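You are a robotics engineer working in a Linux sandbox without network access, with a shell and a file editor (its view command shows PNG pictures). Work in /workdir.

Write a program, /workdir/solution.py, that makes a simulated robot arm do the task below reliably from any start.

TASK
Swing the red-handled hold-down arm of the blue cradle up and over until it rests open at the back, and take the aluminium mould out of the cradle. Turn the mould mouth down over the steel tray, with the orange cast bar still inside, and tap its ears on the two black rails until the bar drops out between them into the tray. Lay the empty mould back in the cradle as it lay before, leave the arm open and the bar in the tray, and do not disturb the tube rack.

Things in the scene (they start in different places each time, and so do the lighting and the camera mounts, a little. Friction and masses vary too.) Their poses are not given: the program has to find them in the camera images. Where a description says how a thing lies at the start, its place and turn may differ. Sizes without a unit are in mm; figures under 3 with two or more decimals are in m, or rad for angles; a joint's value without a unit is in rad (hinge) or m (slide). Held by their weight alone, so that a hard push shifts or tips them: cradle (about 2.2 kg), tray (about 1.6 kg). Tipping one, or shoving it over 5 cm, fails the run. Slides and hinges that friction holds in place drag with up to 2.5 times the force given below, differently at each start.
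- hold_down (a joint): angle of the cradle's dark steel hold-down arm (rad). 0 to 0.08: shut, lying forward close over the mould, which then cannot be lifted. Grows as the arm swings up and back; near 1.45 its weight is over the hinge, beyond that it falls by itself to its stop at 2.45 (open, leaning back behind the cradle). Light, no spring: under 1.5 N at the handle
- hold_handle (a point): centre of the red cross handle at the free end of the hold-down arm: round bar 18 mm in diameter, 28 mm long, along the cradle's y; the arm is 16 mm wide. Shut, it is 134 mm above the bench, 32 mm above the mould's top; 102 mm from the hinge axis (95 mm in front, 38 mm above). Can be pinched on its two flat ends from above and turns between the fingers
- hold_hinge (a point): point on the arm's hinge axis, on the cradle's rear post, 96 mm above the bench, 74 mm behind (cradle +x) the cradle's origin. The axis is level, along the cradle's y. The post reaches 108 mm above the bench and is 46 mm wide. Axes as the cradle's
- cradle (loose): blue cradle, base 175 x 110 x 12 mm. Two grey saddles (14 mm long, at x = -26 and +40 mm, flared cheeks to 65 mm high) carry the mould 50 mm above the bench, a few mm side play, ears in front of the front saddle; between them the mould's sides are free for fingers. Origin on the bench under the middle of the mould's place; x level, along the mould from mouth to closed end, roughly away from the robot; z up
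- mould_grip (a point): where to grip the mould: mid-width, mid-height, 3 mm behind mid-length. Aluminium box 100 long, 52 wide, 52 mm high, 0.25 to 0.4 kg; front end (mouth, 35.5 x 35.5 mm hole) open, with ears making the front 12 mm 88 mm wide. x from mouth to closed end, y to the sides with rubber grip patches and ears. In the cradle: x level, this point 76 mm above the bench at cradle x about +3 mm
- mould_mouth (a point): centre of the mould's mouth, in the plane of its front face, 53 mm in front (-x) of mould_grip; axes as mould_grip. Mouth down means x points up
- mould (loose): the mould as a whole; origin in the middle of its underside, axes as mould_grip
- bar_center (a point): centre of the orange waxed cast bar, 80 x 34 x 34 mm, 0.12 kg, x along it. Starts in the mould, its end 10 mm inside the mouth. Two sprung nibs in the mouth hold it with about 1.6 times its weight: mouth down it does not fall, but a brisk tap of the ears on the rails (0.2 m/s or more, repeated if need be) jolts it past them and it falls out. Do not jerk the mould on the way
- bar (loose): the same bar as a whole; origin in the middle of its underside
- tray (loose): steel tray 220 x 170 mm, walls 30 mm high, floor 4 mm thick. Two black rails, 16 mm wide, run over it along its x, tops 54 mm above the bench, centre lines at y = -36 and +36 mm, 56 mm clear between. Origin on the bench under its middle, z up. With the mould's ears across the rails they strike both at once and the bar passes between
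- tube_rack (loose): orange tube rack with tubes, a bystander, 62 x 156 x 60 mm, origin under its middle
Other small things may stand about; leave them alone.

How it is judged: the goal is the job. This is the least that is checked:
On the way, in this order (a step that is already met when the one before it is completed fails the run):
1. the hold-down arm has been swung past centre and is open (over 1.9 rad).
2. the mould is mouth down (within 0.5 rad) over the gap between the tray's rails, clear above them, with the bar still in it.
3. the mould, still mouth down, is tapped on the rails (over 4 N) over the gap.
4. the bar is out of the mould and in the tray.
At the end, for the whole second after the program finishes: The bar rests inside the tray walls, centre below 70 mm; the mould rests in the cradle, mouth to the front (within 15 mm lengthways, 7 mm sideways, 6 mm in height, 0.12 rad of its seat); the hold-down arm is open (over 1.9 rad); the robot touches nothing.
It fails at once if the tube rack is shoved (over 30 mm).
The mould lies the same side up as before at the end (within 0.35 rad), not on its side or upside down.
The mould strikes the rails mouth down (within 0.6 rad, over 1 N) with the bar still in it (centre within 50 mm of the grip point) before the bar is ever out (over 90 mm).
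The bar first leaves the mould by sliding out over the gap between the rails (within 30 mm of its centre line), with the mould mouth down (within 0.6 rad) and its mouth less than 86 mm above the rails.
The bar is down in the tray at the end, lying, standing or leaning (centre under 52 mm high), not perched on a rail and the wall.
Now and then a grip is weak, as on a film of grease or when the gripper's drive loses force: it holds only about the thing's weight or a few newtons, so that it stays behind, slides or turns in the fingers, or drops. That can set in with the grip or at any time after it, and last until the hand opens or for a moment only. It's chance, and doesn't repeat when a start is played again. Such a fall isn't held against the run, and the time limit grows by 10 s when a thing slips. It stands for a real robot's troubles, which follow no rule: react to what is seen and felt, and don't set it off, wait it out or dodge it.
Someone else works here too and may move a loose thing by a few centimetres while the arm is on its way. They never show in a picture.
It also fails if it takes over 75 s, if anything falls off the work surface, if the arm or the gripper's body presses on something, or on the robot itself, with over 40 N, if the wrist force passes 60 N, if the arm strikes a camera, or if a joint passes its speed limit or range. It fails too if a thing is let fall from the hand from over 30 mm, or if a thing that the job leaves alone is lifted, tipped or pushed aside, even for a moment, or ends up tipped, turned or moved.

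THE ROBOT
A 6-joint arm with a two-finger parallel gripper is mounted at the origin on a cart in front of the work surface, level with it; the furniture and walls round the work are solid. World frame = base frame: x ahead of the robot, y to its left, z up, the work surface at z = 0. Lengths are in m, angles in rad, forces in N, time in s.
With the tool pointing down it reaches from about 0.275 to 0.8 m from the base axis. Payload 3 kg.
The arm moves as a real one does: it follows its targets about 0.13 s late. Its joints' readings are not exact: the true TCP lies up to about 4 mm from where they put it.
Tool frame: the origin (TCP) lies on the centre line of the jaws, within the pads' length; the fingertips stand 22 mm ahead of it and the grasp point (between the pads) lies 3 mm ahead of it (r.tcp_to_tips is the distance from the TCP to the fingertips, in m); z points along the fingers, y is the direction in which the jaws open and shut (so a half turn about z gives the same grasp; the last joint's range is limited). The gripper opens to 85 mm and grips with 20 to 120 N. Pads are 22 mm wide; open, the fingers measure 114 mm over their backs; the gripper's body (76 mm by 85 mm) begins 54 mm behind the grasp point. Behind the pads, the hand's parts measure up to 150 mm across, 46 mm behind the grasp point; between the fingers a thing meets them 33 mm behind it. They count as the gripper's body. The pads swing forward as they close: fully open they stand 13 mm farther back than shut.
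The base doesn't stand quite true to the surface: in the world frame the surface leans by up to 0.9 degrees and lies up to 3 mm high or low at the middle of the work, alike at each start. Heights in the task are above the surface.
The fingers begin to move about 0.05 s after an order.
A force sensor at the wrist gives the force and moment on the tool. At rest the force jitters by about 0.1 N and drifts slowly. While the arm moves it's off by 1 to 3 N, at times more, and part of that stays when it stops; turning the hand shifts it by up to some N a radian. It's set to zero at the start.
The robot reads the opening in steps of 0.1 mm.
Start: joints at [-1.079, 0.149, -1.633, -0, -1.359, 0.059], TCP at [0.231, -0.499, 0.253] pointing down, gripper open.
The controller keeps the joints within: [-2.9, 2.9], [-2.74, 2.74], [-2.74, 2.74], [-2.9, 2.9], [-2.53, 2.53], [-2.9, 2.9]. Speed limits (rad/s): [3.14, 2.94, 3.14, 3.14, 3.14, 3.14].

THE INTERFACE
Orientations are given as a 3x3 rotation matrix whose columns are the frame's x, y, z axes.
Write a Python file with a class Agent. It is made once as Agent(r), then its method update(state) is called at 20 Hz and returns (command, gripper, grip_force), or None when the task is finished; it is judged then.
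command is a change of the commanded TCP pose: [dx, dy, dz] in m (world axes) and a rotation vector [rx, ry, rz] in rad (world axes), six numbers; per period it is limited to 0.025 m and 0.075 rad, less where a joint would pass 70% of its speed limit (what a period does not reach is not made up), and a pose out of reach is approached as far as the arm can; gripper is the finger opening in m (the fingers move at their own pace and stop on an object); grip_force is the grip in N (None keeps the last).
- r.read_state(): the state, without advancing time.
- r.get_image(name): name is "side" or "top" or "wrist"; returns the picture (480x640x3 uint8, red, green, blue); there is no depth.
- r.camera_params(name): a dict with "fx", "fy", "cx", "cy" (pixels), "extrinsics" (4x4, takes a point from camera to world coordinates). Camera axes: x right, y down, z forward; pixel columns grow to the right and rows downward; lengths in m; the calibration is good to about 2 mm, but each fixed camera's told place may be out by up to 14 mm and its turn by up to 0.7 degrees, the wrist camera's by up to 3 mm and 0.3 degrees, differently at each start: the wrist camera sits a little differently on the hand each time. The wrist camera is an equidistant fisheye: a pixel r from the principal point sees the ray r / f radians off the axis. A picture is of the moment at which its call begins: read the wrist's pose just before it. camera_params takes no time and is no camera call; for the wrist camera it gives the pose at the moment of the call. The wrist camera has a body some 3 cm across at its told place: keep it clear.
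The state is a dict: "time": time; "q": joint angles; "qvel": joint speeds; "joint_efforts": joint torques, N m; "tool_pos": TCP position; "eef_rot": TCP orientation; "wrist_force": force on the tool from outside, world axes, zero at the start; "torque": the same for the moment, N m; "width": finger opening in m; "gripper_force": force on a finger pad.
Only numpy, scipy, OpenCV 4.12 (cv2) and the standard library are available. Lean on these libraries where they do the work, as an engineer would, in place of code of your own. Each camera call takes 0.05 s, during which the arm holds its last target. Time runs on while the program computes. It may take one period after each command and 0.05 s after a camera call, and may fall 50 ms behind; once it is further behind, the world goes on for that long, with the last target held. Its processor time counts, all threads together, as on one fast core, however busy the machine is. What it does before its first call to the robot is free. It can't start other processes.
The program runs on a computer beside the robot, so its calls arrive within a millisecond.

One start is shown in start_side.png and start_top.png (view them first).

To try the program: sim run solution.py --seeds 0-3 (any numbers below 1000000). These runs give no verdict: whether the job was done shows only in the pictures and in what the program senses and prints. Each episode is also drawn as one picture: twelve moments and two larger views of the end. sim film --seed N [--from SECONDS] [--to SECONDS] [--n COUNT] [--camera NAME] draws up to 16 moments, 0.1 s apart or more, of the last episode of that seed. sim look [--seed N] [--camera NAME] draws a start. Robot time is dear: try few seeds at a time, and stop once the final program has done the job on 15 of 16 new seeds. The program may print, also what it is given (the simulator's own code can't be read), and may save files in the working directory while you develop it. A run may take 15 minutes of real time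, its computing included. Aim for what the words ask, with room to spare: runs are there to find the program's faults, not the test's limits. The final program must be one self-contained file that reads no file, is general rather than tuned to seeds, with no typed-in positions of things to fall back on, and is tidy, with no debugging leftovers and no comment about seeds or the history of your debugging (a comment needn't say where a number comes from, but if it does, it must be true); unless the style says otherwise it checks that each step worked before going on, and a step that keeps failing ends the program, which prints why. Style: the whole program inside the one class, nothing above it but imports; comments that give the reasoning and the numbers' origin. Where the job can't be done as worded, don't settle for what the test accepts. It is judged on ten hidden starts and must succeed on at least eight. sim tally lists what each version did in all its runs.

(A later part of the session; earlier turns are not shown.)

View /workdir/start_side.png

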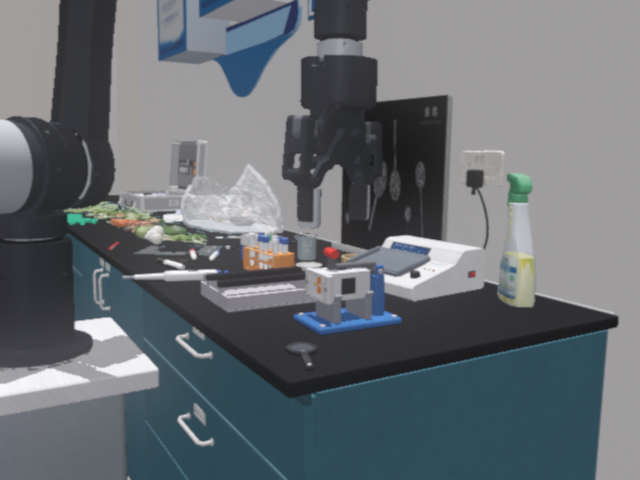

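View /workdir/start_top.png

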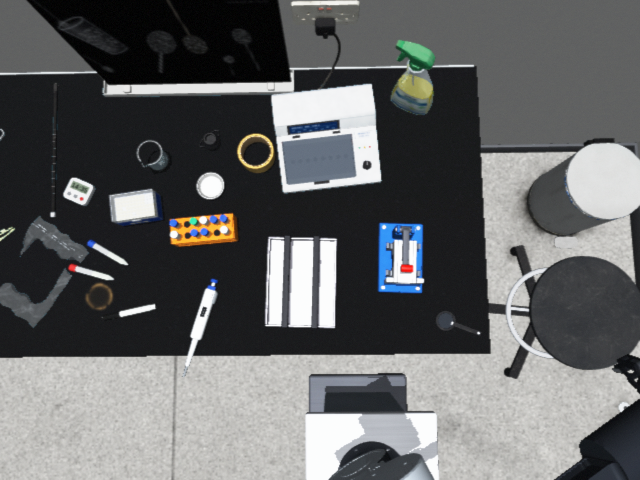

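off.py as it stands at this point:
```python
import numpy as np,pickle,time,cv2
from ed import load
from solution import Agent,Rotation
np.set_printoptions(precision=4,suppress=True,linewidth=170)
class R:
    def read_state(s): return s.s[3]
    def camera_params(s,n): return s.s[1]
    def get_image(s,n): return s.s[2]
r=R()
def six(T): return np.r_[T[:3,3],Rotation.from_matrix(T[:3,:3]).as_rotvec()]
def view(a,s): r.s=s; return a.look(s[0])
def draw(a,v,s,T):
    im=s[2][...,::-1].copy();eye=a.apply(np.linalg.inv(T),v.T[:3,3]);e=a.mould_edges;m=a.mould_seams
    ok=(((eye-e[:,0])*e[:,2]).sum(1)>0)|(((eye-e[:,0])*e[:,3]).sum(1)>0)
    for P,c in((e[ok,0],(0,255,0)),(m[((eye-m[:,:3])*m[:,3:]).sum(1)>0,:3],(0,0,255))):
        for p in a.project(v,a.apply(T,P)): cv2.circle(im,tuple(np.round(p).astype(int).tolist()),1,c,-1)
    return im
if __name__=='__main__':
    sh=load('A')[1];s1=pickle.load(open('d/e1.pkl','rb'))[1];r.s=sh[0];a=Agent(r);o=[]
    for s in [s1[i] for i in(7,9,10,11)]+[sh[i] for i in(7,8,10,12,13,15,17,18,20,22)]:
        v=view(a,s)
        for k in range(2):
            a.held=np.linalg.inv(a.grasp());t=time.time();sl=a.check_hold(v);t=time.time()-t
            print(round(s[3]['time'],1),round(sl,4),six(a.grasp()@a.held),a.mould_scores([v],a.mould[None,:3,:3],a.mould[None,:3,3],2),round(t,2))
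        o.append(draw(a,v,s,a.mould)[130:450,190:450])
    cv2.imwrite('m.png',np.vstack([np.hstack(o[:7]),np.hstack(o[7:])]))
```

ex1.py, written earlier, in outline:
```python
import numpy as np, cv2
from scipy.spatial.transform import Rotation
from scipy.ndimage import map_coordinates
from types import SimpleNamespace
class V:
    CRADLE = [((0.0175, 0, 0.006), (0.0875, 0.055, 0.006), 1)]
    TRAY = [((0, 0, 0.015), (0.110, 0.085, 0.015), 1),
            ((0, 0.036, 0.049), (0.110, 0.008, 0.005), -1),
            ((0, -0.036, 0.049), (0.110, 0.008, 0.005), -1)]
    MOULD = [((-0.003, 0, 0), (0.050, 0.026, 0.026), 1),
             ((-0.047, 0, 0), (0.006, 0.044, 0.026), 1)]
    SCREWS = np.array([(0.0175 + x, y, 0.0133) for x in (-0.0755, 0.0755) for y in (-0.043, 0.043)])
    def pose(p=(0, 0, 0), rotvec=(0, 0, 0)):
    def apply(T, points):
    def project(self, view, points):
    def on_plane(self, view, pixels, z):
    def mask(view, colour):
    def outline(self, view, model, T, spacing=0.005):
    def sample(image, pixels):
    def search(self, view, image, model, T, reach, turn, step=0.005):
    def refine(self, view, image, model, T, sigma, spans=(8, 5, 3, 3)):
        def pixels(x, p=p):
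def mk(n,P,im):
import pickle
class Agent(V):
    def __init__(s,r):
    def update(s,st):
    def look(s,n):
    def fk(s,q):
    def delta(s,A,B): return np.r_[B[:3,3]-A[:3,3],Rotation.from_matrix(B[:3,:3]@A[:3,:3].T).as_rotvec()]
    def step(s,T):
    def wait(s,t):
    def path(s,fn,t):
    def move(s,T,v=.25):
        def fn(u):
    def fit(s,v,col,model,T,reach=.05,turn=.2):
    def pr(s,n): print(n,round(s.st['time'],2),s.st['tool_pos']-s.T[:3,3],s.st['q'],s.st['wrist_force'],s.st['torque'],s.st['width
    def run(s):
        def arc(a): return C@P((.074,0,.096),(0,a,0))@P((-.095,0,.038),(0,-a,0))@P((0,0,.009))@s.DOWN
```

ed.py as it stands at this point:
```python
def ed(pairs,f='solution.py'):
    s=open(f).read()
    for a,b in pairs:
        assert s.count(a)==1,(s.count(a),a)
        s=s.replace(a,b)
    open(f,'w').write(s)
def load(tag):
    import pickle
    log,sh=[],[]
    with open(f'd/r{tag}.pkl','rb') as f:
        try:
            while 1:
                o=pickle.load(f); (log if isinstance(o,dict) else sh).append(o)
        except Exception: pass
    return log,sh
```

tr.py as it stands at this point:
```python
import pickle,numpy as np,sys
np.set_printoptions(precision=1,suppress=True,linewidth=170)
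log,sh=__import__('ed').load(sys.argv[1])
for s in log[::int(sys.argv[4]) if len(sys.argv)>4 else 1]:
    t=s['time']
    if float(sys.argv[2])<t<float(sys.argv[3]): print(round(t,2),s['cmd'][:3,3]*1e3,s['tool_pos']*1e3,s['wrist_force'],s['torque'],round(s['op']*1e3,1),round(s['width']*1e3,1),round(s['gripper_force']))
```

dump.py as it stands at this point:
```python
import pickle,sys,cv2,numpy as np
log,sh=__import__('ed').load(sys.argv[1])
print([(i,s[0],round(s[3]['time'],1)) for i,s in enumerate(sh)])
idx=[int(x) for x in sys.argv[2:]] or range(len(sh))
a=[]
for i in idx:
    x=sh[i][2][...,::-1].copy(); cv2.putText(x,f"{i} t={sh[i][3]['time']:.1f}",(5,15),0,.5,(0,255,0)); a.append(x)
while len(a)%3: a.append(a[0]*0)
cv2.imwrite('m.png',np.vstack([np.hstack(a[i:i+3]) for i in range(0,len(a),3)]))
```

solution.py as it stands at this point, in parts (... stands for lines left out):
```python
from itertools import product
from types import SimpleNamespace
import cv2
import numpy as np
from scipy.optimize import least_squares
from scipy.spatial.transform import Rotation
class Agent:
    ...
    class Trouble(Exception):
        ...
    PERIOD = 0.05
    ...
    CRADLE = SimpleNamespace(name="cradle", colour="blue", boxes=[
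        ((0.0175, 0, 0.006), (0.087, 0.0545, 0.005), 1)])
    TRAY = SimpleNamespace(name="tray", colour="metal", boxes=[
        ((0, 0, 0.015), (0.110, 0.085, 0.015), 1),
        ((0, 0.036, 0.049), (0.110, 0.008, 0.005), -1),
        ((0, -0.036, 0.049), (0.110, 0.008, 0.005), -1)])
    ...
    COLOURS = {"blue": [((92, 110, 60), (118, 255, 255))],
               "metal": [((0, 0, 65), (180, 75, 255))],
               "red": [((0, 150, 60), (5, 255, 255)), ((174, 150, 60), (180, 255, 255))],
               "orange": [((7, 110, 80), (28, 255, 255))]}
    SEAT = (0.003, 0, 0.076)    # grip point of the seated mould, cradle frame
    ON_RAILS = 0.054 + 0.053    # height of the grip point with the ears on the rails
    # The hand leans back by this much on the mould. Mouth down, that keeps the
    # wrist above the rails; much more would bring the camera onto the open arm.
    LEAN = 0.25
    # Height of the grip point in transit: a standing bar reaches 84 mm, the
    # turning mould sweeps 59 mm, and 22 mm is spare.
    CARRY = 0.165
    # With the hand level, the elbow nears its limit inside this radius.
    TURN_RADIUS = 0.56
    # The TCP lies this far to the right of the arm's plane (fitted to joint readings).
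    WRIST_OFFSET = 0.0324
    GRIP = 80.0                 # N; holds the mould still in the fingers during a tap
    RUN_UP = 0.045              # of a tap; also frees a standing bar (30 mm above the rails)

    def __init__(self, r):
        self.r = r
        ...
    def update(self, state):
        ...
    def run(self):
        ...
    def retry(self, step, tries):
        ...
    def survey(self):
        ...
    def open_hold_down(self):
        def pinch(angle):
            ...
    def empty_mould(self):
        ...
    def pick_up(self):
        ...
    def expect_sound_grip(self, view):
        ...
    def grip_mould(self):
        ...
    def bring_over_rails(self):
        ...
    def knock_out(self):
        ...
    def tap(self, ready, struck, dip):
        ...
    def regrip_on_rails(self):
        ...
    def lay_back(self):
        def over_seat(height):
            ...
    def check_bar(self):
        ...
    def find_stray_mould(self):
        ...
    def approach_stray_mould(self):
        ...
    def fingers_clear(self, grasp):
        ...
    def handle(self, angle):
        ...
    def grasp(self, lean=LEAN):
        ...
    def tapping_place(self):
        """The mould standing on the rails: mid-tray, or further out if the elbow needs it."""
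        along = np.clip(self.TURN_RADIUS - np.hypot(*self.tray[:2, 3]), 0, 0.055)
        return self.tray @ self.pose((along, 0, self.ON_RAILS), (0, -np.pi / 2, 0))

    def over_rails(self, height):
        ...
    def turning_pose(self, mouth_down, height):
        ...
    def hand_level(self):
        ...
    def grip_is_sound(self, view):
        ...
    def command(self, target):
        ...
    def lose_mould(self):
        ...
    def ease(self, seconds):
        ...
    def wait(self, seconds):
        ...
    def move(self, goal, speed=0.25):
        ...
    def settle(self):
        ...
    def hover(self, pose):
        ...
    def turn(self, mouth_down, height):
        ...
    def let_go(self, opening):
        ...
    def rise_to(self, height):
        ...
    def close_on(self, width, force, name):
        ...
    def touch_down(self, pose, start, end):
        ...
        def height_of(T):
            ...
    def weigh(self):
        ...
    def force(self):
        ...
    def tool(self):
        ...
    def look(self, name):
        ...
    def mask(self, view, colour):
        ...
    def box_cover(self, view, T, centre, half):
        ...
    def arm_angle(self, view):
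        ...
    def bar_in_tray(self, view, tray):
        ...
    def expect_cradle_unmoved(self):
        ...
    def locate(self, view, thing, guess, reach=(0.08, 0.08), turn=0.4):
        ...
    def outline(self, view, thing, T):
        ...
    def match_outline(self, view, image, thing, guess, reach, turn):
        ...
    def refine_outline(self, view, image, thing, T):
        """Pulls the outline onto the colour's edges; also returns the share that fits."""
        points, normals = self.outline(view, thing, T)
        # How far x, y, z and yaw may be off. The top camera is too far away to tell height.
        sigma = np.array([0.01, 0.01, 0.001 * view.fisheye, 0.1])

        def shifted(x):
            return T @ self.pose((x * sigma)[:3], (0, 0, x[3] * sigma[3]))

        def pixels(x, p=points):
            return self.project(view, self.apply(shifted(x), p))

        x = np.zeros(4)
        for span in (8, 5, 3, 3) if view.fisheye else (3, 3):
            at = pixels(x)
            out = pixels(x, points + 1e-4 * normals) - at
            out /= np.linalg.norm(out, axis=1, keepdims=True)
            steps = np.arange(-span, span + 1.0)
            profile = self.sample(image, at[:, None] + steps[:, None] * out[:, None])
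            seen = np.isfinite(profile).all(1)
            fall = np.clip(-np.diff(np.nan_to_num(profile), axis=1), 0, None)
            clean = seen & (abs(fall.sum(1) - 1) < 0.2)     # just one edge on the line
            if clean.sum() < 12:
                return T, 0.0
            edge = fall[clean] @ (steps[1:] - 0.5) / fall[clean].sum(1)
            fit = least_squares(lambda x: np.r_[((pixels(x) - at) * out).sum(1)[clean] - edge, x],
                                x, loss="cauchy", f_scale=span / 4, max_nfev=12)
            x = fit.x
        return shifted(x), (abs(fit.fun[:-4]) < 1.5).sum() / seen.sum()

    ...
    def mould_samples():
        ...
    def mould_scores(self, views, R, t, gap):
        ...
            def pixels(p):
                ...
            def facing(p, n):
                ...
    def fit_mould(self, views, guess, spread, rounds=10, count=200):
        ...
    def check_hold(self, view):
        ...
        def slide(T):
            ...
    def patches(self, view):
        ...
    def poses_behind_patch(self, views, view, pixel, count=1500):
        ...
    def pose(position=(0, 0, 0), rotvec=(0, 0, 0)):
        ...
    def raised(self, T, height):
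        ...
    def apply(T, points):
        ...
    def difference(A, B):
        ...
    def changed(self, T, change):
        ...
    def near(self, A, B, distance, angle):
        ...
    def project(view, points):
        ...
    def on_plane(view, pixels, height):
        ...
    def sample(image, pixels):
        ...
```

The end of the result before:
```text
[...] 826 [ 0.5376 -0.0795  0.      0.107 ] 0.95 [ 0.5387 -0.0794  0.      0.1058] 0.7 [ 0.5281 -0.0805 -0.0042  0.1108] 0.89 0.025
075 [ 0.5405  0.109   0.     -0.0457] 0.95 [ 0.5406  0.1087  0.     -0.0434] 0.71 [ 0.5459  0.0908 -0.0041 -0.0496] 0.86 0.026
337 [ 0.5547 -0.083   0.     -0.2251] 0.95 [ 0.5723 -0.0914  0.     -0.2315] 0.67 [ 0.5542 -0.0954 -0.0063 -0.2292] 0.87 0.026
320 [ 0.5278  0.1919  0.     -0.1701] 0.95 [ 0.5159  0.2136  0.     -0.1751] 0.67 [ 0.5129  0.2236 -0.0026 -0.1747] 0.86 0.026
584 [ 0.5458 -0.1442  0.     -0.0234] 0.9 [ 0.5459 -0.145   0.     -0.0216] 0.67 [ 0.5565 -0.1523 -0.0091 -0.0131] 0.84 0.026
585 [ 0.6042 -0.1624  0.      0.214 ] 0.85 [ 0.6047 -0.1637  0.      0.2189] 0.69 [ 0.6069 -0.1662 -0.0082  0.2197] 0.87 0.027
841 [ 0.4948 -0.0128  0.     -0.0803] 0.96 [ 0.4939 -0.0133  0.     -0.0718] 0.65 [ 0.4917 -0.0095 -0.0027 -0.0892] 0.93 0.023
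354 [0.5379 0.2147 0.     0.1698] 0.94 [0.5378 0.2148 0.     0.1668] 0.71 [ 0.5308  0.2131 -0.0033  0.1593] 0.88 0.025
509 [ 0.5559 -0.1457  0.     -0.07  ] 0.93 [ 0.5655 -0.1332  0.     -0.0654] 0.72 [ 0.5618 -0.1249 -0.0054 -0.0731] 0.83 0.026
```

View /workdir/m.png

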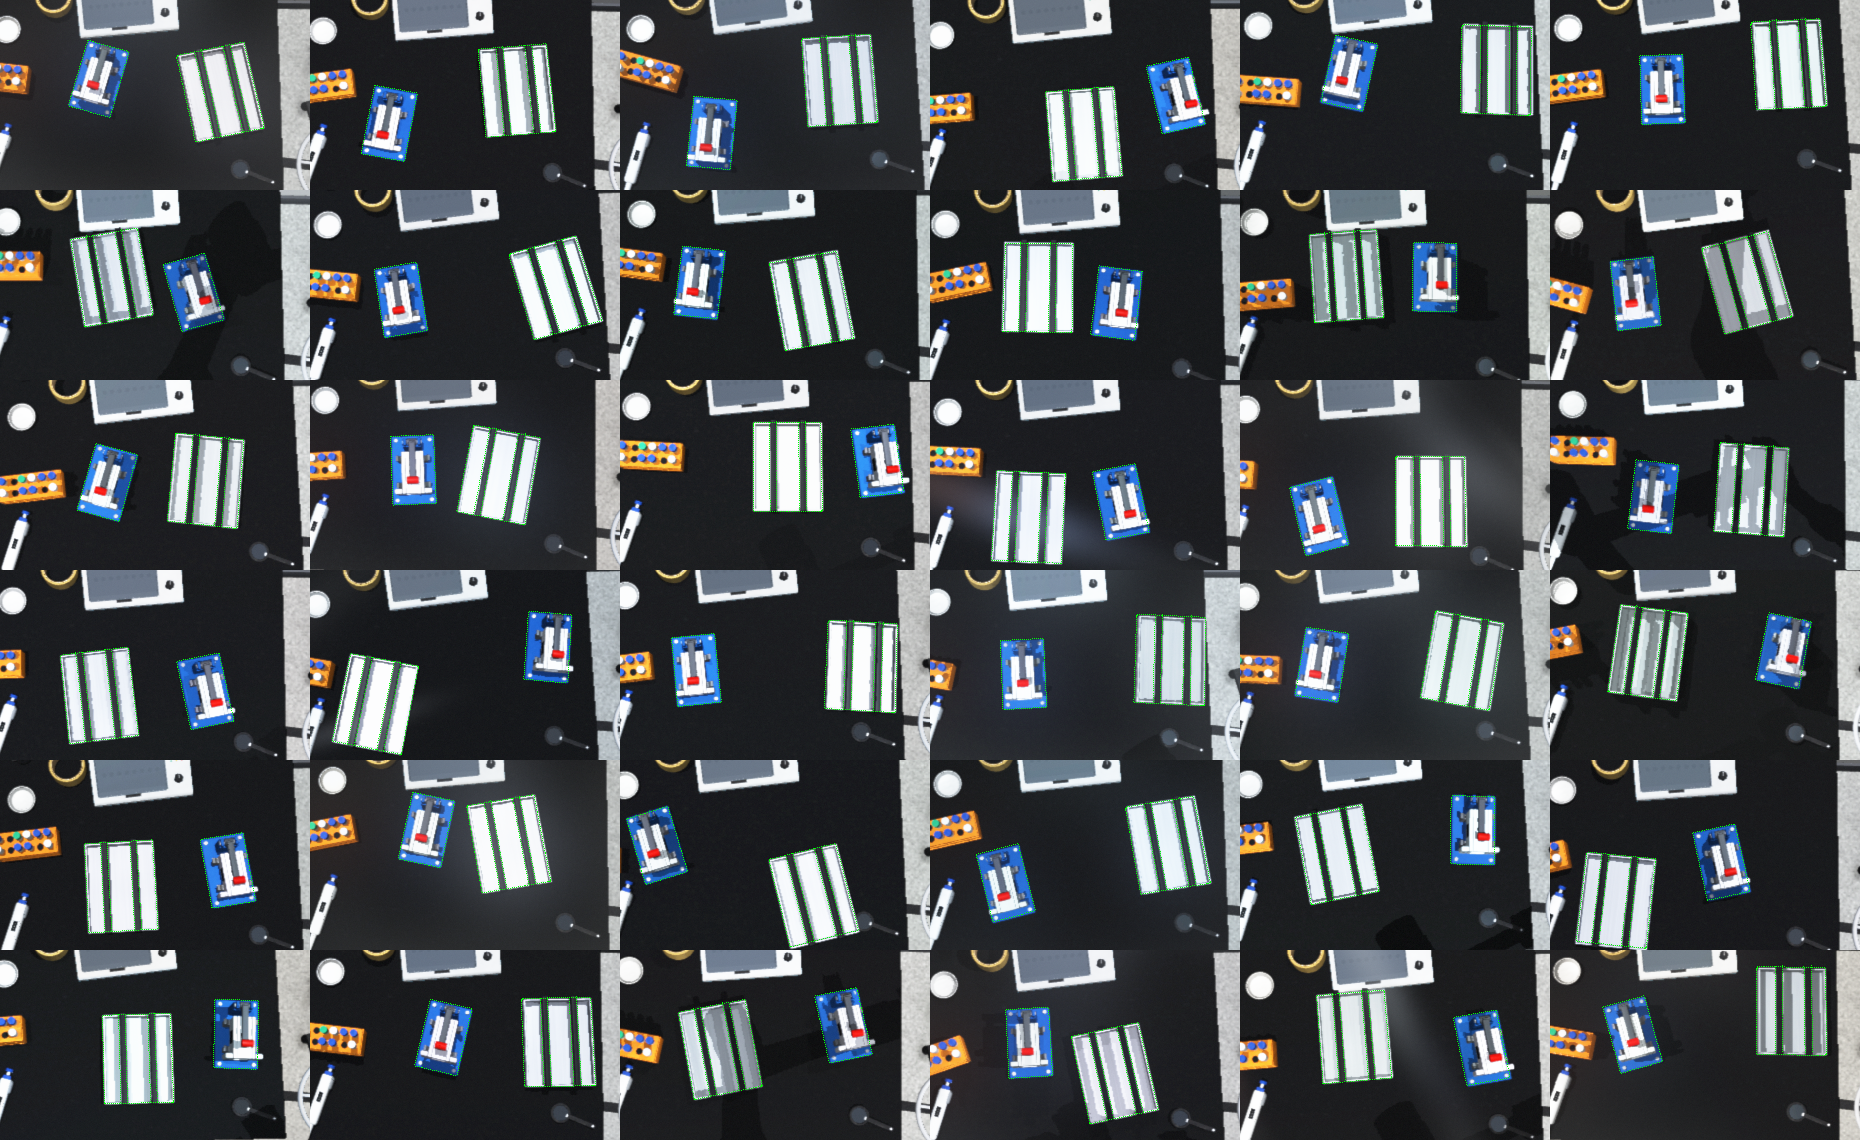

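```bash
cd /workdir; cat > reach.py <<'E'
from off import *
import ex1
from scipy.optimize import least_squares
k=ex1.Agent(None);r.s=load('841')[1][0];a=Agent(r)
for lean,al in((.25,.055),(.25,.07),(.15,.065),(.1,.065)):
  print(lean,al)
  G=a.grasp(lean)
  for x,y,w in[(.42,0,0),(.43,.03,.11),(.44,-.06,-.1),(.44,-.06,.26),(.42,.25,-.2),(.63,-.2,.3),(.55,.25,-.3)]:
    a.tray=a.pose((x,y,0),(0,0,w));tp=a.tray@a.pose((np.clip(.56-np.hypot(x,y),0,al),0,.107),(0,-np.pi/2,0));a.tapping_place=lambda:tp
    q=np.array([np.arctan2(y,x),0,-2.5,0,.75,0]);o=[]
    for T in(a.turning_pose(True,.165)@np.linalg.inv(a.grasp())@G,a.raised(tp,.048)@G,tp@G):
        q=least_squares(lambda q:k.delta(k.fk(q),T),q).x;o.append(q[2:5].round(2))
    print('  ',x,y,w,*o)
E
python3 reach.py
```

```text
0.25 0.055
   0.42 0 0 [-2.59 -0.    0.74] [-2.8   0.26  0.7 ] [-2.75  0.2   0.98]
   0.43 0.03 0.11 [-2.59 -0.    0.74] [-2.78  0.11  0.73] [-2.73  0.09  0.99]
   0.44 -0.06 -0.1 [-2.59 -0.    0.74] [-2.74  0.11  0.74] [-2.7   0.09  0.98]
   0.44 -0.06 0.26 [-2.59  0.    0.74] [-2.73 -0.88  0.99] [-2.68 -0.78  1.11]
   0.42 0.25 -0.2 [-2.59 -0.    0.74] [-2.27  1.43  1.13] [-2.24  1.37  1.16]
   0.63 -0.2 0.3 [-2.32  0.    0.71] [-2.19 -1.19  1.05] [-2.16 -1.14  1.09]
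   0.55 0.25 -0.3 [-2.47 -0.    0.73] [-2.05  1.44  1.12] [-2.03  1.4   1.14]
0.25 0.07
   0.42 0 0 [-2.59 -0.    0.74] [-2.76  0.23  0.73] [-2.71  0.19  0.98]
   0.43 0.03 0.11 [-2.59 -0.    0.74] [-2.74  0.1   0.74] [-2.69  0.08  0.98]
   0.44 -0.06 -0.1 [-2.59 -0.    0.74] [-2.7   0.11  0.75] [-2.66  0.09  0.97]
   0.44 -0.06 0.26 [-2.59  0.    0.74] [-2.7  -0.83  0.97] [-2.65 -0.74  1.09]
   0.42 0.25 -0.2 [-2.59 -0.    0.74] [-2.25  1.4   1.11] [-2.23  1.34  1.14]
   0.63 -0.2 0.3 [-2.32  0.    0.71] [-2.19 -1.19  1.05] [-2.16 -1.14  1.09]
   0.55 0.25 -0.3 [-2.47 -0.    0.73] [-2.05  1.44  1.12] [-2.03  1.4   1.14]
0.15 0.065
   0.42 0 0 [-2.59 -0.    0.95] [-2.76  0.2   0.98] [-2.69  0.18  1.23]
   0.43 0.03 0.11 [-2.59 -0.    0.95] [-2.74  0.09  0.99] [-2.68  0.08  1.22]
   0.44 -0.06 -0.1 [-2.59 -0.    0.95] [-2.71  0.09  0.99] [-2.65  0.08  1.21]
   0.44 -0.06 0.26 [-2.59 -0.    0.95] [-2.69 -0.77  1.15] [-2.64 -0.72  1.28]
   0.42 0.25 -0.2 [-2.59 -0.    0.95] [-2.25  1.33  1.23] [-2.21  1.29  1.26]
   0.63 -0.2 0.3 [-2.33  0.    0.89] [-2.18 -1.11  1.17] [-2.15 -1.08  1.21]
   0.55 0.25 -0.3 [-2.47 -0.    0.93] [-2.05  1.36  1.22] [-2.02  1.33  1.24]
0.1 0.065
   0.42 0 0 [-2.58  0.    1.05] [-2.75  0.19  1.11] [-2.67  0.18  1.35]
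   0.43 0.03 0.11 [-2.58  0.    1.05] [-2.73  0.08  1.12] [-2.66  0.08  1.34]
   0.44 -0.06 -0.1 [-2.58  0.    1.05] [-2.7   0.09  1.11] [-2.63  0.08  1.32]
   0.44 -0.06 0.26 [-2.58 -0.    1.05] [-2.68 -0.74  1.24] [-2.62 -0.71  1.37]
   0.42 0.25 -0.2 [-2.58 -0.    1.05] [-2.24  1.3   1.29] [-2.2   1.27  1.32]
   0.63 -0.2 0.3 [-2.32  0.    0.98] [-2.17 -1.08  1.23] [-2.14 -1.05  1.27]
   0.55 0.25 -0.3 [-2.47 -0.    1.03] [-2.04  1.33  1.27] [-2.01  1.3   1.3 ]
```

```bash
cd /workdir; python3 - <<'E'
from ed import ed
ed([("np.clip(self.TURN_RADIUS - np.hypot(*self.tray[:2, 3]), 0, 0.055)","np.clip(self.TAP_RADIUS - np.hypot(*self.tray[:2, 3]), 0, 0.075)"),
('''    # With the hand level, the elbow nears its limit inside this radius.
    TURN_RADIUS = 0.56
''','''    # With the hand level, the elbow meets its limit about 0.50 m from the base axis.
    TAP_RADIUS, TURN_RADIUS = 0.535, 0.56
'''),("< 1.5).sum()","< 2).sum()")])
E
cat > inj.py <<'E'
Dbg=Agent
class Agent(Dbg):
    t0=None
    def update(s,st):
        o=super().update(st)
        if o is None: return o
        if s.t0 is None and s.held is not None:
            M=s.mould; dc=np.linalg.norm((M-s.cradle)[:2,3]); dt=np.linalg.norm((M-s.tapping_place())[:2,3]); z=M[2,3]; up=M[2,0]; out=s.bar_out
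            if eval(COND): s.t0=st['time']; s.p('INJECT')
        if s.t0 is not None and st['time']<s.t0+DUR: return o[0],0.053,20
        return o
E
cat > inj.sh <<'E'
(cat solution.py tail.py inj.py; echo "COND='$2'; DUR=${3:-0.5}") > inj_$1.py; echo "== $2"; sim run inj_$1.py --seeds $1
E
bash inj.sh 103 'z>.08'; bash inj.sh 119 'dc>.17'; bash inj.sh 126 'up>.99 and z<.135'; bash inj.sh 129 'out and dc<.01 and z<.15'
```

```text
== z>.08
seed 103: ran (75.63 s, 3.52 s of it while the program computed)
  peaks (forces smoothed over 0.04 s; joint_speed as a share of its limit): {'wrist_N': 29.5, 'joint_speed': 0.51}; upsets: ['tray was moved 18 mm at 11.5 s']
  printed:
    tag 506
    13.70 INJECT
    14.3 s, empty_mould: the mould slipped out of the fingers
    21.85 10 mould 0.31 [ 0.0007  0.     -0.0013  0.     -0.0853  0.    ]
    31.74 14 mould 0.38 [ 0.001  -0.     -0.0022  0.     -0.0625 -0.    ]
    31.74 14 mould 0.38 [ 0.0018  0.0001 -0.0055  0.     -0.1035 -0.    ]
    31.74 14 mould 0.38 [ 0.0016  0.0001 -0.0023  0.     -0.0597  0.    ]
    32.78 weigh 6.97
    35.48 touch 0.0006
    36.88 weigh 6.93
    39.43 weigh 5.87
    39.43 15 mould 0.4 [-0.001  -0.0001  0.005  -0.      0.0861  0.    ]
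    39.4 s, the mould slips; taking a new grip on the rails
    41.12 touch 0.027
    43.3 s, empty_mould: the fingers missed the mould
    51.38 19 stray 0.51 [0.6526 0.0169 0.0244 0.0135 0.0009 0.1296]
    51.38 19 stray 0.51 [0.6527 0.0168 0.0244 0.0087 0.0019 0.1275]
    51.38 19 stray 0.51 [ 0.6526  0.0169  0.0244 -3.126  -0.2006  0.0038]
    64.38 weigh 6.01
    65.43 touch 0.027
    69.83 24 mould 0.33 [-0.0006 -0.      0.0033 -0.      0.0578  0.    ]
    72.57 touch 0.0032
    Done: the bar is in the tray, the mould is seated, the arm is open.
    F>20: [(12.9, 21), (18.4, 21), (37.2, 50)] qmax [1.0791 0.8139 2.6567 0.5381 1.7924 0.6758]
seed 103 drawn, picture: /workdir/pics/film_16_103.png
1 run
== dc>.17
seed 119: ran (62.28 s, 1.58 s of it while the program computed)
  peaks (forces smoothed over 0.04 s; joint_speed as a share of its limit): {'wrist_N': 26.29, 'joint_speed': 0.69}; upsets: ['tray was moved 27 mm at 16.4 s']
  printed:
    tag 210
    16.05 INJECT
    16.7 s, empty_mould: the mould slipped out of the fingers
    22.25 10 stray 0.5 [ 0.5459  0.057   0.0256 -3.1119 -0.3695  0.0138]
    22.25 10 stray 0.5 [ 0.5458  0.0569  0.0256 -3.1101 -0.3652  0.0153]
    22.25 10 stray 0.5 [ 0.5459  0.0569  0.0255 -3.1103 -0.3664  0.0122]
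    43.88 weigh 8.2
    47.02 touch -0.0041
    48.42 weigh 8.14
    50.98 weigh 6.98
    59.23 touch -0.0003
    Done: the bar is in the tray, the mould is seated, the arm is open.
    F>20: [(13.2, 21), (27.5, 27), (48.8, 47)] qmax [1.0791 0.8075 2.5911 1.4539 1.7761 0.8551]
seed 119 drawn, picture: /workdir/pics/film_17_119.png
1 run
== up>.99 and z<.135
seed 126: ran (70.66 s, 5.41 s of it while the program computed)
  peaks (forces smoothed over 0.04 s; joint_speed as a share of its limit): {'wrist_N': 27.93, 'joint_speed': 0.63}; upsets: ['tray was moved 18 mm at 2.1 s']
  printed:
    tag 156
    28.86 weigh 7.46
    29.56 INJECT
    29.86 touch 0.0281
    34.81 12 mould 0.1 [-0.0144 -0.     -0.0016 -0.      0.0896 -0.    ]
    34.81 12 mould 0.24 [-0.0007 -0.     -0.0027 -0.     -0.1504  0.    ]
    38.20 touch 0.0012
    39.80 14 cradle [0.5481 0.2772 0.0116 0.1715] 0.43
    39.80 14 mould -0.05 [-0.0217  0.01    0.0126 -0.1477  0.048  -0.2098]
    39.8 s, empty_mould: the mould does not lie in its seat
    44.77 17 stray 0.18 [ 0.3525  0.402   0.008   1.1557  1.7685 -1.1528]
    44.77 17 stray 0.14 [ 0.4024  0.3794  0.0281 -0.966  -0.6677  2.4412]
    44.77 17 stray 0.12 [ 0.4038  0.3775  0.0447 -0.4154  0.2039  2.3943]
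    44.8 s, empty_mould: the mould has fallen so that its patches cannot be gripped
    50.58 20 stray 0.13 [ 0.5686  0.3286  0.0722  0.4801 -0.627  -0.025 ]
    50.58 20 stray 0.08 [ 0.4182  0.3738  0.0109 -1.0223  1.42    0.5009]
    50.58 20 stray 0.04 [ 0.398   0.3962  0.0318 -0.5838 -2.8744 -0.1539]
    50.6 s, empty_mould: the mould is nowhere to be seen
    56.27 23 stray 0.12 [ 0.5784  0.3374  0.0674  1.5456 -0.5462  0.6399]
    56.27 23 stray 0.07 [0.4193 0.3878 0.0154 0.535  1.7814 0.7943]
    56.27 23 stray 0.05 [ 0.4221  0.3872  0.0327 -0.0389 -1.3887  0.4206]
    56.3 s, empty_mould: the mould is nowhere to be seen
    61.90 26 stray 0.09 [ 0.3452  0.4378  0.0769  0.9724 -0.7006  1.594 ]
    61.90 26 stray 0.16 [ 0.5683  0.3458  0.0535  0.5238 -0.2456  0.0063]
    61.90 26 stray 0.06 [ 0.4203  0.3869  0.0139  0.7213 -0.8941  0.7603]
    61.9 s, empty_mould: the mould has fallen so that its patches cannot be gripped
    68.12 29 stray 0.15 [ 0.3774  0.3955  0.0146 -0.4923 -1.7319 -1.4733]
    68.12 29 stray 0.15 [ 0.3715  0.4027  0.0442 -1.4198 -1.4314 -1.556 ]
    68.12 29 stray 0.12 [ 0.4005  0.3729  0.0512 -0.7389 -0.0092 -0.3167]
    68.1 s, empty_mould: there is no room for the fingers beside the mould
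    Stopped: empty_mould: there is no room for the fingers beside the mould (failed 6 times)
    F>20: [(38.3, 21), (38.9, 27), (40.4, 27), (41.3, 25), (42.2, 26), (43.1, 25), (43.9, 26), (44.4, 26)] qmax [1.1622 1.073  2.7138 0.7291 2.0171 1.1341]
seed 126 drawn, picture: /workdir/pics/film_18_126.png
1 run
== out and dc<.01 and z<.15
seed 129: stopped at 33.45 s: the force at the wrist passed 60 N (33.45 s, 0.23 s of it while the program computed)
  peaks (forces smoothed over 0.04 s; joint_speed as a share of its limit): {'wrist_N': 64.89, 'joint_speed': 0.69}
  printed:
    tag 854
    21.48 weigh 7.48
    24.07 touch -0.0001
    25.48 weigh 7.44
    28.02 weigh 6.3
    33.12 INJECT
seed 129 drawn, picture: /workdir/pics/film_19_129.png
1 run
```

```bash
cd /workdir; python3 tr.py 854 33 34; python3 tr.py 156 29.4 32 2; python3 tr.py 156 37.8 41 2; python3 dump.py 156 11 12 13 14 15 16; cp m.png m2.png; python3 dump.py 506 9 10 14 15 16 18;python3 -c "
import cv2,numpy as np
cv2.imwrite('m.png',np.vstack([cv2.imread('m2.png'),cv2.imread('m.png')]))"
```

View /workdir/m.png

```text
33.02 [525.5 -11.1 140.8] [528.1 -11.3 160.9] [ 0.8  3.1 -3.7] [ 0.1 -0.3 -0. ] 37.0 51.2 87
33.08 [525.5 -11.1 134.2] [529.5 -11.2 158.1] [ 1.7  2.5 -3.2] [ 0.1 -0.3 -0. ] 37.0 51.2 87
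33.12 [525.5 -11.  127.4] [529.8 -11.1 153.2] [ 1.8  2.1 -2.4] [ 0.1 -0.3 -0. ] 37.0 51.2 87
33.17 [525.5 -11.  120.8] [529.  -11.2 146.8] [ 1.6  2.6 -3.8] [ 0.1 -0.3 -0. ] 37.0 51.2 87
33.23 [525.5 -11.  114.6] [528.  -11.2 139.6] [ 1.   3.  -0.9] [ 0.  -0.2 -0.1] 37.0 52.9 0
33.27 [525.5 -11.  109.2] [527.2 -11.2 132.4] [ 1.2  2.9 -0.7] [ 0.  -0.1 -0. ] 37.0 53.0 0
33.33 [525.5 -11.  104.6] [526.7 -11.2 125.4] [ 0.9  3.  -0.3] [ 0.  -0.2 -0. ] 37.0 53.0 0
33.38 [525.5 -11.  101.2] [526.1 -11.3 118.9] [-6.4  2.3  8.4] [-0.3  1.5 -0.3] 37.0 53.0 4
33.42 [524.6 -11.7 123.6] [525.  -11.9 115.1] [-3.8  1.2 84.6] [-3.5  3.3 -0.2] 37.0 53.0 42
29.41 [500.9 -34.8 135.6] [499.3 -34.  142.2] [-1.3  0.4 -4.3] [-0.3  1.3  0. ] 37.0 51.2 84
29.51 [500.9 -34.8 131.6] [498.  -34.6 137.1] [-2.5  0.8 -4.5] [-0.3  1.4  0. ] 37.0 51.2 84
29.61 [500.9 -34.8 127.6] [498.5 -35.5 133. ] [-2.2  0.2 -4.7] [-0.3  1.3  0. ] 37.0 51.2 84
29.71 [500.9 -34.8 131. ] [500.2 -36.7 131. ] [-7.2 -3.6  1.7] [0.1 0.4 0.5] 37.0 53.0 3
29.81 [500.9 -34.8 131. ] [500.6 -37.1 128.1] [-1.6 -0.1 -1.5] [-0.2  0.7 -0. ] 37.0 53.0 0
29.91 [500.9 -34.8 132.6] [501.2 -37.3 130. ] [-1.5  0.6 -0.4] [-0.1  0.6  0. ] 37.0 53.0 0
30.01 [500.9 -34.8 136.8] [501.9 -37.4 131.8] [-2.2  0.7 -1.2] [-0.2  0.8  0.1] 37.0 53.0 0
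30.11 [500.9 -34.8 142. ] [503.2 -36.9 135.7] [-1.8  0.7 -0.2] [-0.1  0.6  0. ] 37.0 53.0 0
30.21 [500.9 -34.8 146.3] [502.6 -36.  139.5] [-1.9  0.3 -4.2] [-0.3  1.2 -0. ] 37.0 51.2 84
30.31 [500.9 -34.8 147.9] [501.8 -34.9 144.3] [-1.3  0.4 -4.1] [-0.3  1.2  0. ] 37.0 51.2 84
30.41 [505.  -34.8 149.3] [501.7 -34.2 148.4] [-1.4  0.6 -3.5] [-0.3  1.2  0. ] 37.0 51.2 84
30.51 [516.1 -34.6 153.1] [502.1 -33.6 149.2] [-2.1 -0.  -2.6] [-0.3  1.  -0. ] 37.0 51.2 84
30.61 [530.7 -34.5 158.1] [504.7 -34.1 147.1] [-3.   0.2 -3.6] [-0.2  1.2  0.1] 37.0 51.2 84
30.71 [544.  -34.3 162.7] [515.2 -35.7 149.5] [-2.  -0.4 -4.7] [-0.2  1.3  0. ] 37.0 51.2 84
30.81 [552.  -34.2 165.4] [530.1 -36.2 156.9] [-7.9 -0.2 -4.4] [-0.3  2.6  0.1] 37.0 51.2 85
30.91 [553.1 -34.2 165.7] [542.1 -35.2 163.1] [-4.7  0.2 -4.2] [-0.2  1.8 -0. ] 37.0 51.2 85
31.01 [553.1 -34.2 165.8] [549.1 -33.6 166.8] [-3.4 -0.3 -3.6] [-0.2  1.8 -0.1] 37.0 51.2 84
31.11 [553.3 -34.2 165.9] [549.9 -33.2 164.2] [-3.9  0.3 -3.3] [-0.   1.5  0. ] 37.0 51.2 84
31.21 [553.5 -34.2 166.1] [549.3 -33.9 159.9] [-2.1  0.5 -4.1] [-0.   1.1  0. ] 37.0 51.2 84
31.31 [553.7 -34.2 166.3] [549.5 -34.1 159.6] [-1.4  0.4 -3.5] [-0.   1.2  0. ] 37.0 51.2 84
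31.41 [554.1 -34.2 166.5] [549.9 -34.3 159.9] [-1.7  0.7 -3.4] [-0.   1.1  0. ] 37.0 51.2 84
31.51 [554.4 -34.2 166.8] [550.5 -34.6 160.6] [-1.8  0.3 -2.8] [-0.   1.1 -0. ] 37.0 51.2 84
31.61 [554.9 -34.2 167.1] [551.  -34.9 161.3] [-1.3  0.2 -3. ] [-0.  1. -0.] 37.0 51.2 84
31.71 [555.3 -34.2 167.5] [551.5 -35.2 162.1] [-1.5  0.7 -2.7] [0.  0.9 0. ] 37.0 51.2 84
31.81 [555.8 -34.2 167.9] [552.4 -35.5 164.2] [-1.4  0.4 -3.4] [0.  0.8 0. ] 37.0 51.2 84
31.91 [556.3 -34.2 168.2] [553.9 -35.6 168.8] [-1.   1.  -2.6] [0.  0.7 0. ] 37.0 51.2 84
37.9 [583.  320.7  76.5] [583.1 320.5  78.5] [ 0.3  0.5 -3. ] [ 0.1 -0.4 -0. ] 37.0 51.2 84
38.0 [583.  320.7  75.7] [583.1 320.5  77.7] [ 0.2  0.5 -1.2] [ 0.1 -0.3 -0. ] 37.0 51.2 85
38.1 [583.  320.7  77.5] [583.2 320.5  77.4] [-0.3  0.7  2.8] [ 0.1 -0.  -0. ] 37.0 51.2 87
38.2 [583.  320.7  77.5] [583.2 320.5  77.4] [-0.3  0.5  3.1] [ 0.1 -0.  -0. ] 80.0 51.2 87
38.3 [583.  320.7  77.5] [583.  320.7  77. ] [ -0.7   3.5 -21. ] [ 0.7 -0.9 -0.2] 80.0 56.6 28
38.4 [583.  320.7  77.5] [582.6 320.1  75.8] [  1.    3.  -15.3] [ 0.9 -0.9 -0.2] 80.0 59.7 71
38.5 [583.  320.7  77.5] [582.6 320.1  75.7] [  1.2   2.4 -16.2] [ 0.8 -0.9 -0.1] 80.0 59.7 70
38.6 [583.  320.7  80.4] [582.6 320.1  75.7] [  1.    2.4 -16.1] [ 0.8 -0.9 -0.1] 80.0 59.7 70
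38.7 [583.  320.7  88.7] [582.6 320.1  75.7] [  1.    2.5 -16.3] [ 0.7 -0.9 -0.1] 80.0 59.7 70
38.8 [583.  320.7 101.7] [581.6 319.5  76. ] [  1.9   1.4 -25.7] [ 0.6 -1.4 -0.1] 80.0 59.7 68
38.9 [583.  320.7 118.1] [578.5 317.7  82.8] [ -1.8  -0.7 -27.6] [ 0.2 -1.   0. ] 80.0 59.7 68
39.0 [583.  320.7 136.3] [579.9 318.6  99.5] [  0.6   0.6 -25.8] [ 0.4 -1.4 -0. ] 80.0 59.7 68
39.1 [583.  320.7 154.4] [582.7 320.2 121. ] [  2.3   1.2 -24.1] [ 0.5 -1.6 -0. ] 80.0 59.7 68
39.2 [583.  320.7 170.8] [583.4 320.6 141.6] [  1.2   1.5 -23.7] [ 0.4 -1.5 -0. ] 80.0 59.7 68
39.3 [583.  320.7 183.8] [583.1 320.5 159.7] [  0.1   1.  -24.6] [ 0.3 -1.2 -0. ] 80.0 59.7 68
39.4 [583.  320.7 192.1] [583.  320.4 175.1] [  0.1   0.7 -23.9] [ 0.3 -1.   0. ] 80.0 59.7 68
39.5 [583.  320.7 195. ] [583.2 320.4 186.8] [ -0.3   1.  -22.9] [ 0.3 -1.1 -0. ] 80.0 59.7 68
39.6 [583.  320.7 195. ] [583.5 320.6 193.7] [  0.4   0.6 -22.3] [ 0.4 -1.3 -0. ] 80.0 59.7 68
39.7 [583.  320.7 195. ] [583.5 320.6 195.4] [  0.8   1.  -24. ] [ 0.4 -1.4 -0. ] 80.0 59.7 68
39.8 [583.  320.7 195. ] [583.3 320.4 195.5] [  0.4   1.1 -25. ] [ 0.4 -1.4 -0. ] 80.0 59.7 68
40.07 [583.  320.7 195. ] [583.  320.3 195.5] [  0.2   1.  -24.6] [ 0.3 -1.2 -0. ] 80.0 59.7 68
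40.17 [583.  320.7 195. ] [583.  320.3 195.5] [  0.5   1.  -24.8] [ 0.4 -1.3 -0. ] 80.0 59.7 68
40.27 [583.  320.7 195. ] [583.  320.3 195.5] [  0.8   1.1 -24.7] [ 0.4 -1.4 -0. ] 80.0 59.7 68
40.37 [581.3 317.3 195.9] [583.  320.3 195.5] [  0.5   1.1 -24.7] [ 0.4 -1.3 -0. ] 80.0 59.7 68
40.47 [576.3 307.2 198.3] [583.2 319.6 197. ] [  1.    3.8 -24.1] [ 0.8 -1.3 -0.1] 80.0 59.7 68
40.57 [568.4 291.4 202.2] [581.8 314.2 199.2] [  1.5   2.6 -24.1] [ 0.5 -1.4 -0. ] 80.0 59.7 68
40.67 [558.4 271.3 207.2] [575.8 303.5 200.7] [  1.1   3.8 -24.7] [ 0.3 -1.4 -0.1] 80.0 59.7 68
40.77 [547.1 248.6 212.7] [567.1 286.3 204.8] [  1.    1.5 -25.4] [-0.3 -1.3 -0.1] 80.0 59.7 68
40.87 [535.5 225.4 218.4] [556.6 265.2 210.5] [  1.8   2.3 -24.9] [-0.9 -1.  -0.1] 80.0 59.7 68
40.97 [524.7 203.8 223.7] [544.8 242.  216.7] [ -1.5   1.3 -24.7] [-1.5 -0.7 -0. ] 80.0 59.7 68
[(0, 'top', 0.1), (1, 'wrist', 3.9), (2, 'wrist', 5.0), (3, 'wrist', 10.0), (4, 'wrist', 11.5), (5, 'wrist', 13.0), (6, 'wrist', 15.6), (7, 'wrist', 17.6), (8, 'top', 21.3), (9, 'wrist', 24.5), (10, 'top', 28.1), (11, 'wrist', 28.2), (12, 'wrist', 34.8), (13, 'wrist', 36.7), (14, 'wrist', 39.8), (15, 'wrist', 41.9), (16, 'wrist', 43.4), (17, 'wrist', 44.8), (18, 'wrist', 47.7), (19, 'wrist', 49.3), (20, 'wrist', 50.6), (21, 'wrist', 53.4), (22, 'wrist', 55.0), (23, 'wrist', 56.3), (24, 'wrist', 59.0), (25, 'wrist', 60.6), (26, 'wrist', 61.9), (27, 'wrist', 64.8), (28, 'wrist', 66.5), (29, 'wrist', 68.1)]
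[(0, 'top', 0.1), (1, 'wrist', 2.3), (2, 'wrist', 3.0), (3, 'wrist', 4.0), (4, 'wrist', 9.1), (5, 'wrist', 10.5), (6, 'wrist', 12.1), (7, 'wrist', 16.1), (8, 'wrist', 17.6), (9, 'wrist', 20.2), (10, 'wrist', 21.9), (11, 'top', 25.6), (12, 'wrist', 28.5), (13, 'top', 31.7), (14, 'wrist', 31.7), (15, 'wrist', 39.4), (16, 'wrist', 41.1), (17, 'wrist', 48.6), (18, 'wrist', 50.0), (19, 'wrist', 51.4), (20, 'wrist', 59.0), (21, 'wrist', 60.4), (22, 'top', 63.6), (23, 'wrist', 63.7), (24, 'wrist', 69.8), (25, 'wrist', 71.3), (26, 'wrist', 74.2), (27, 'top', 74.3)]
```

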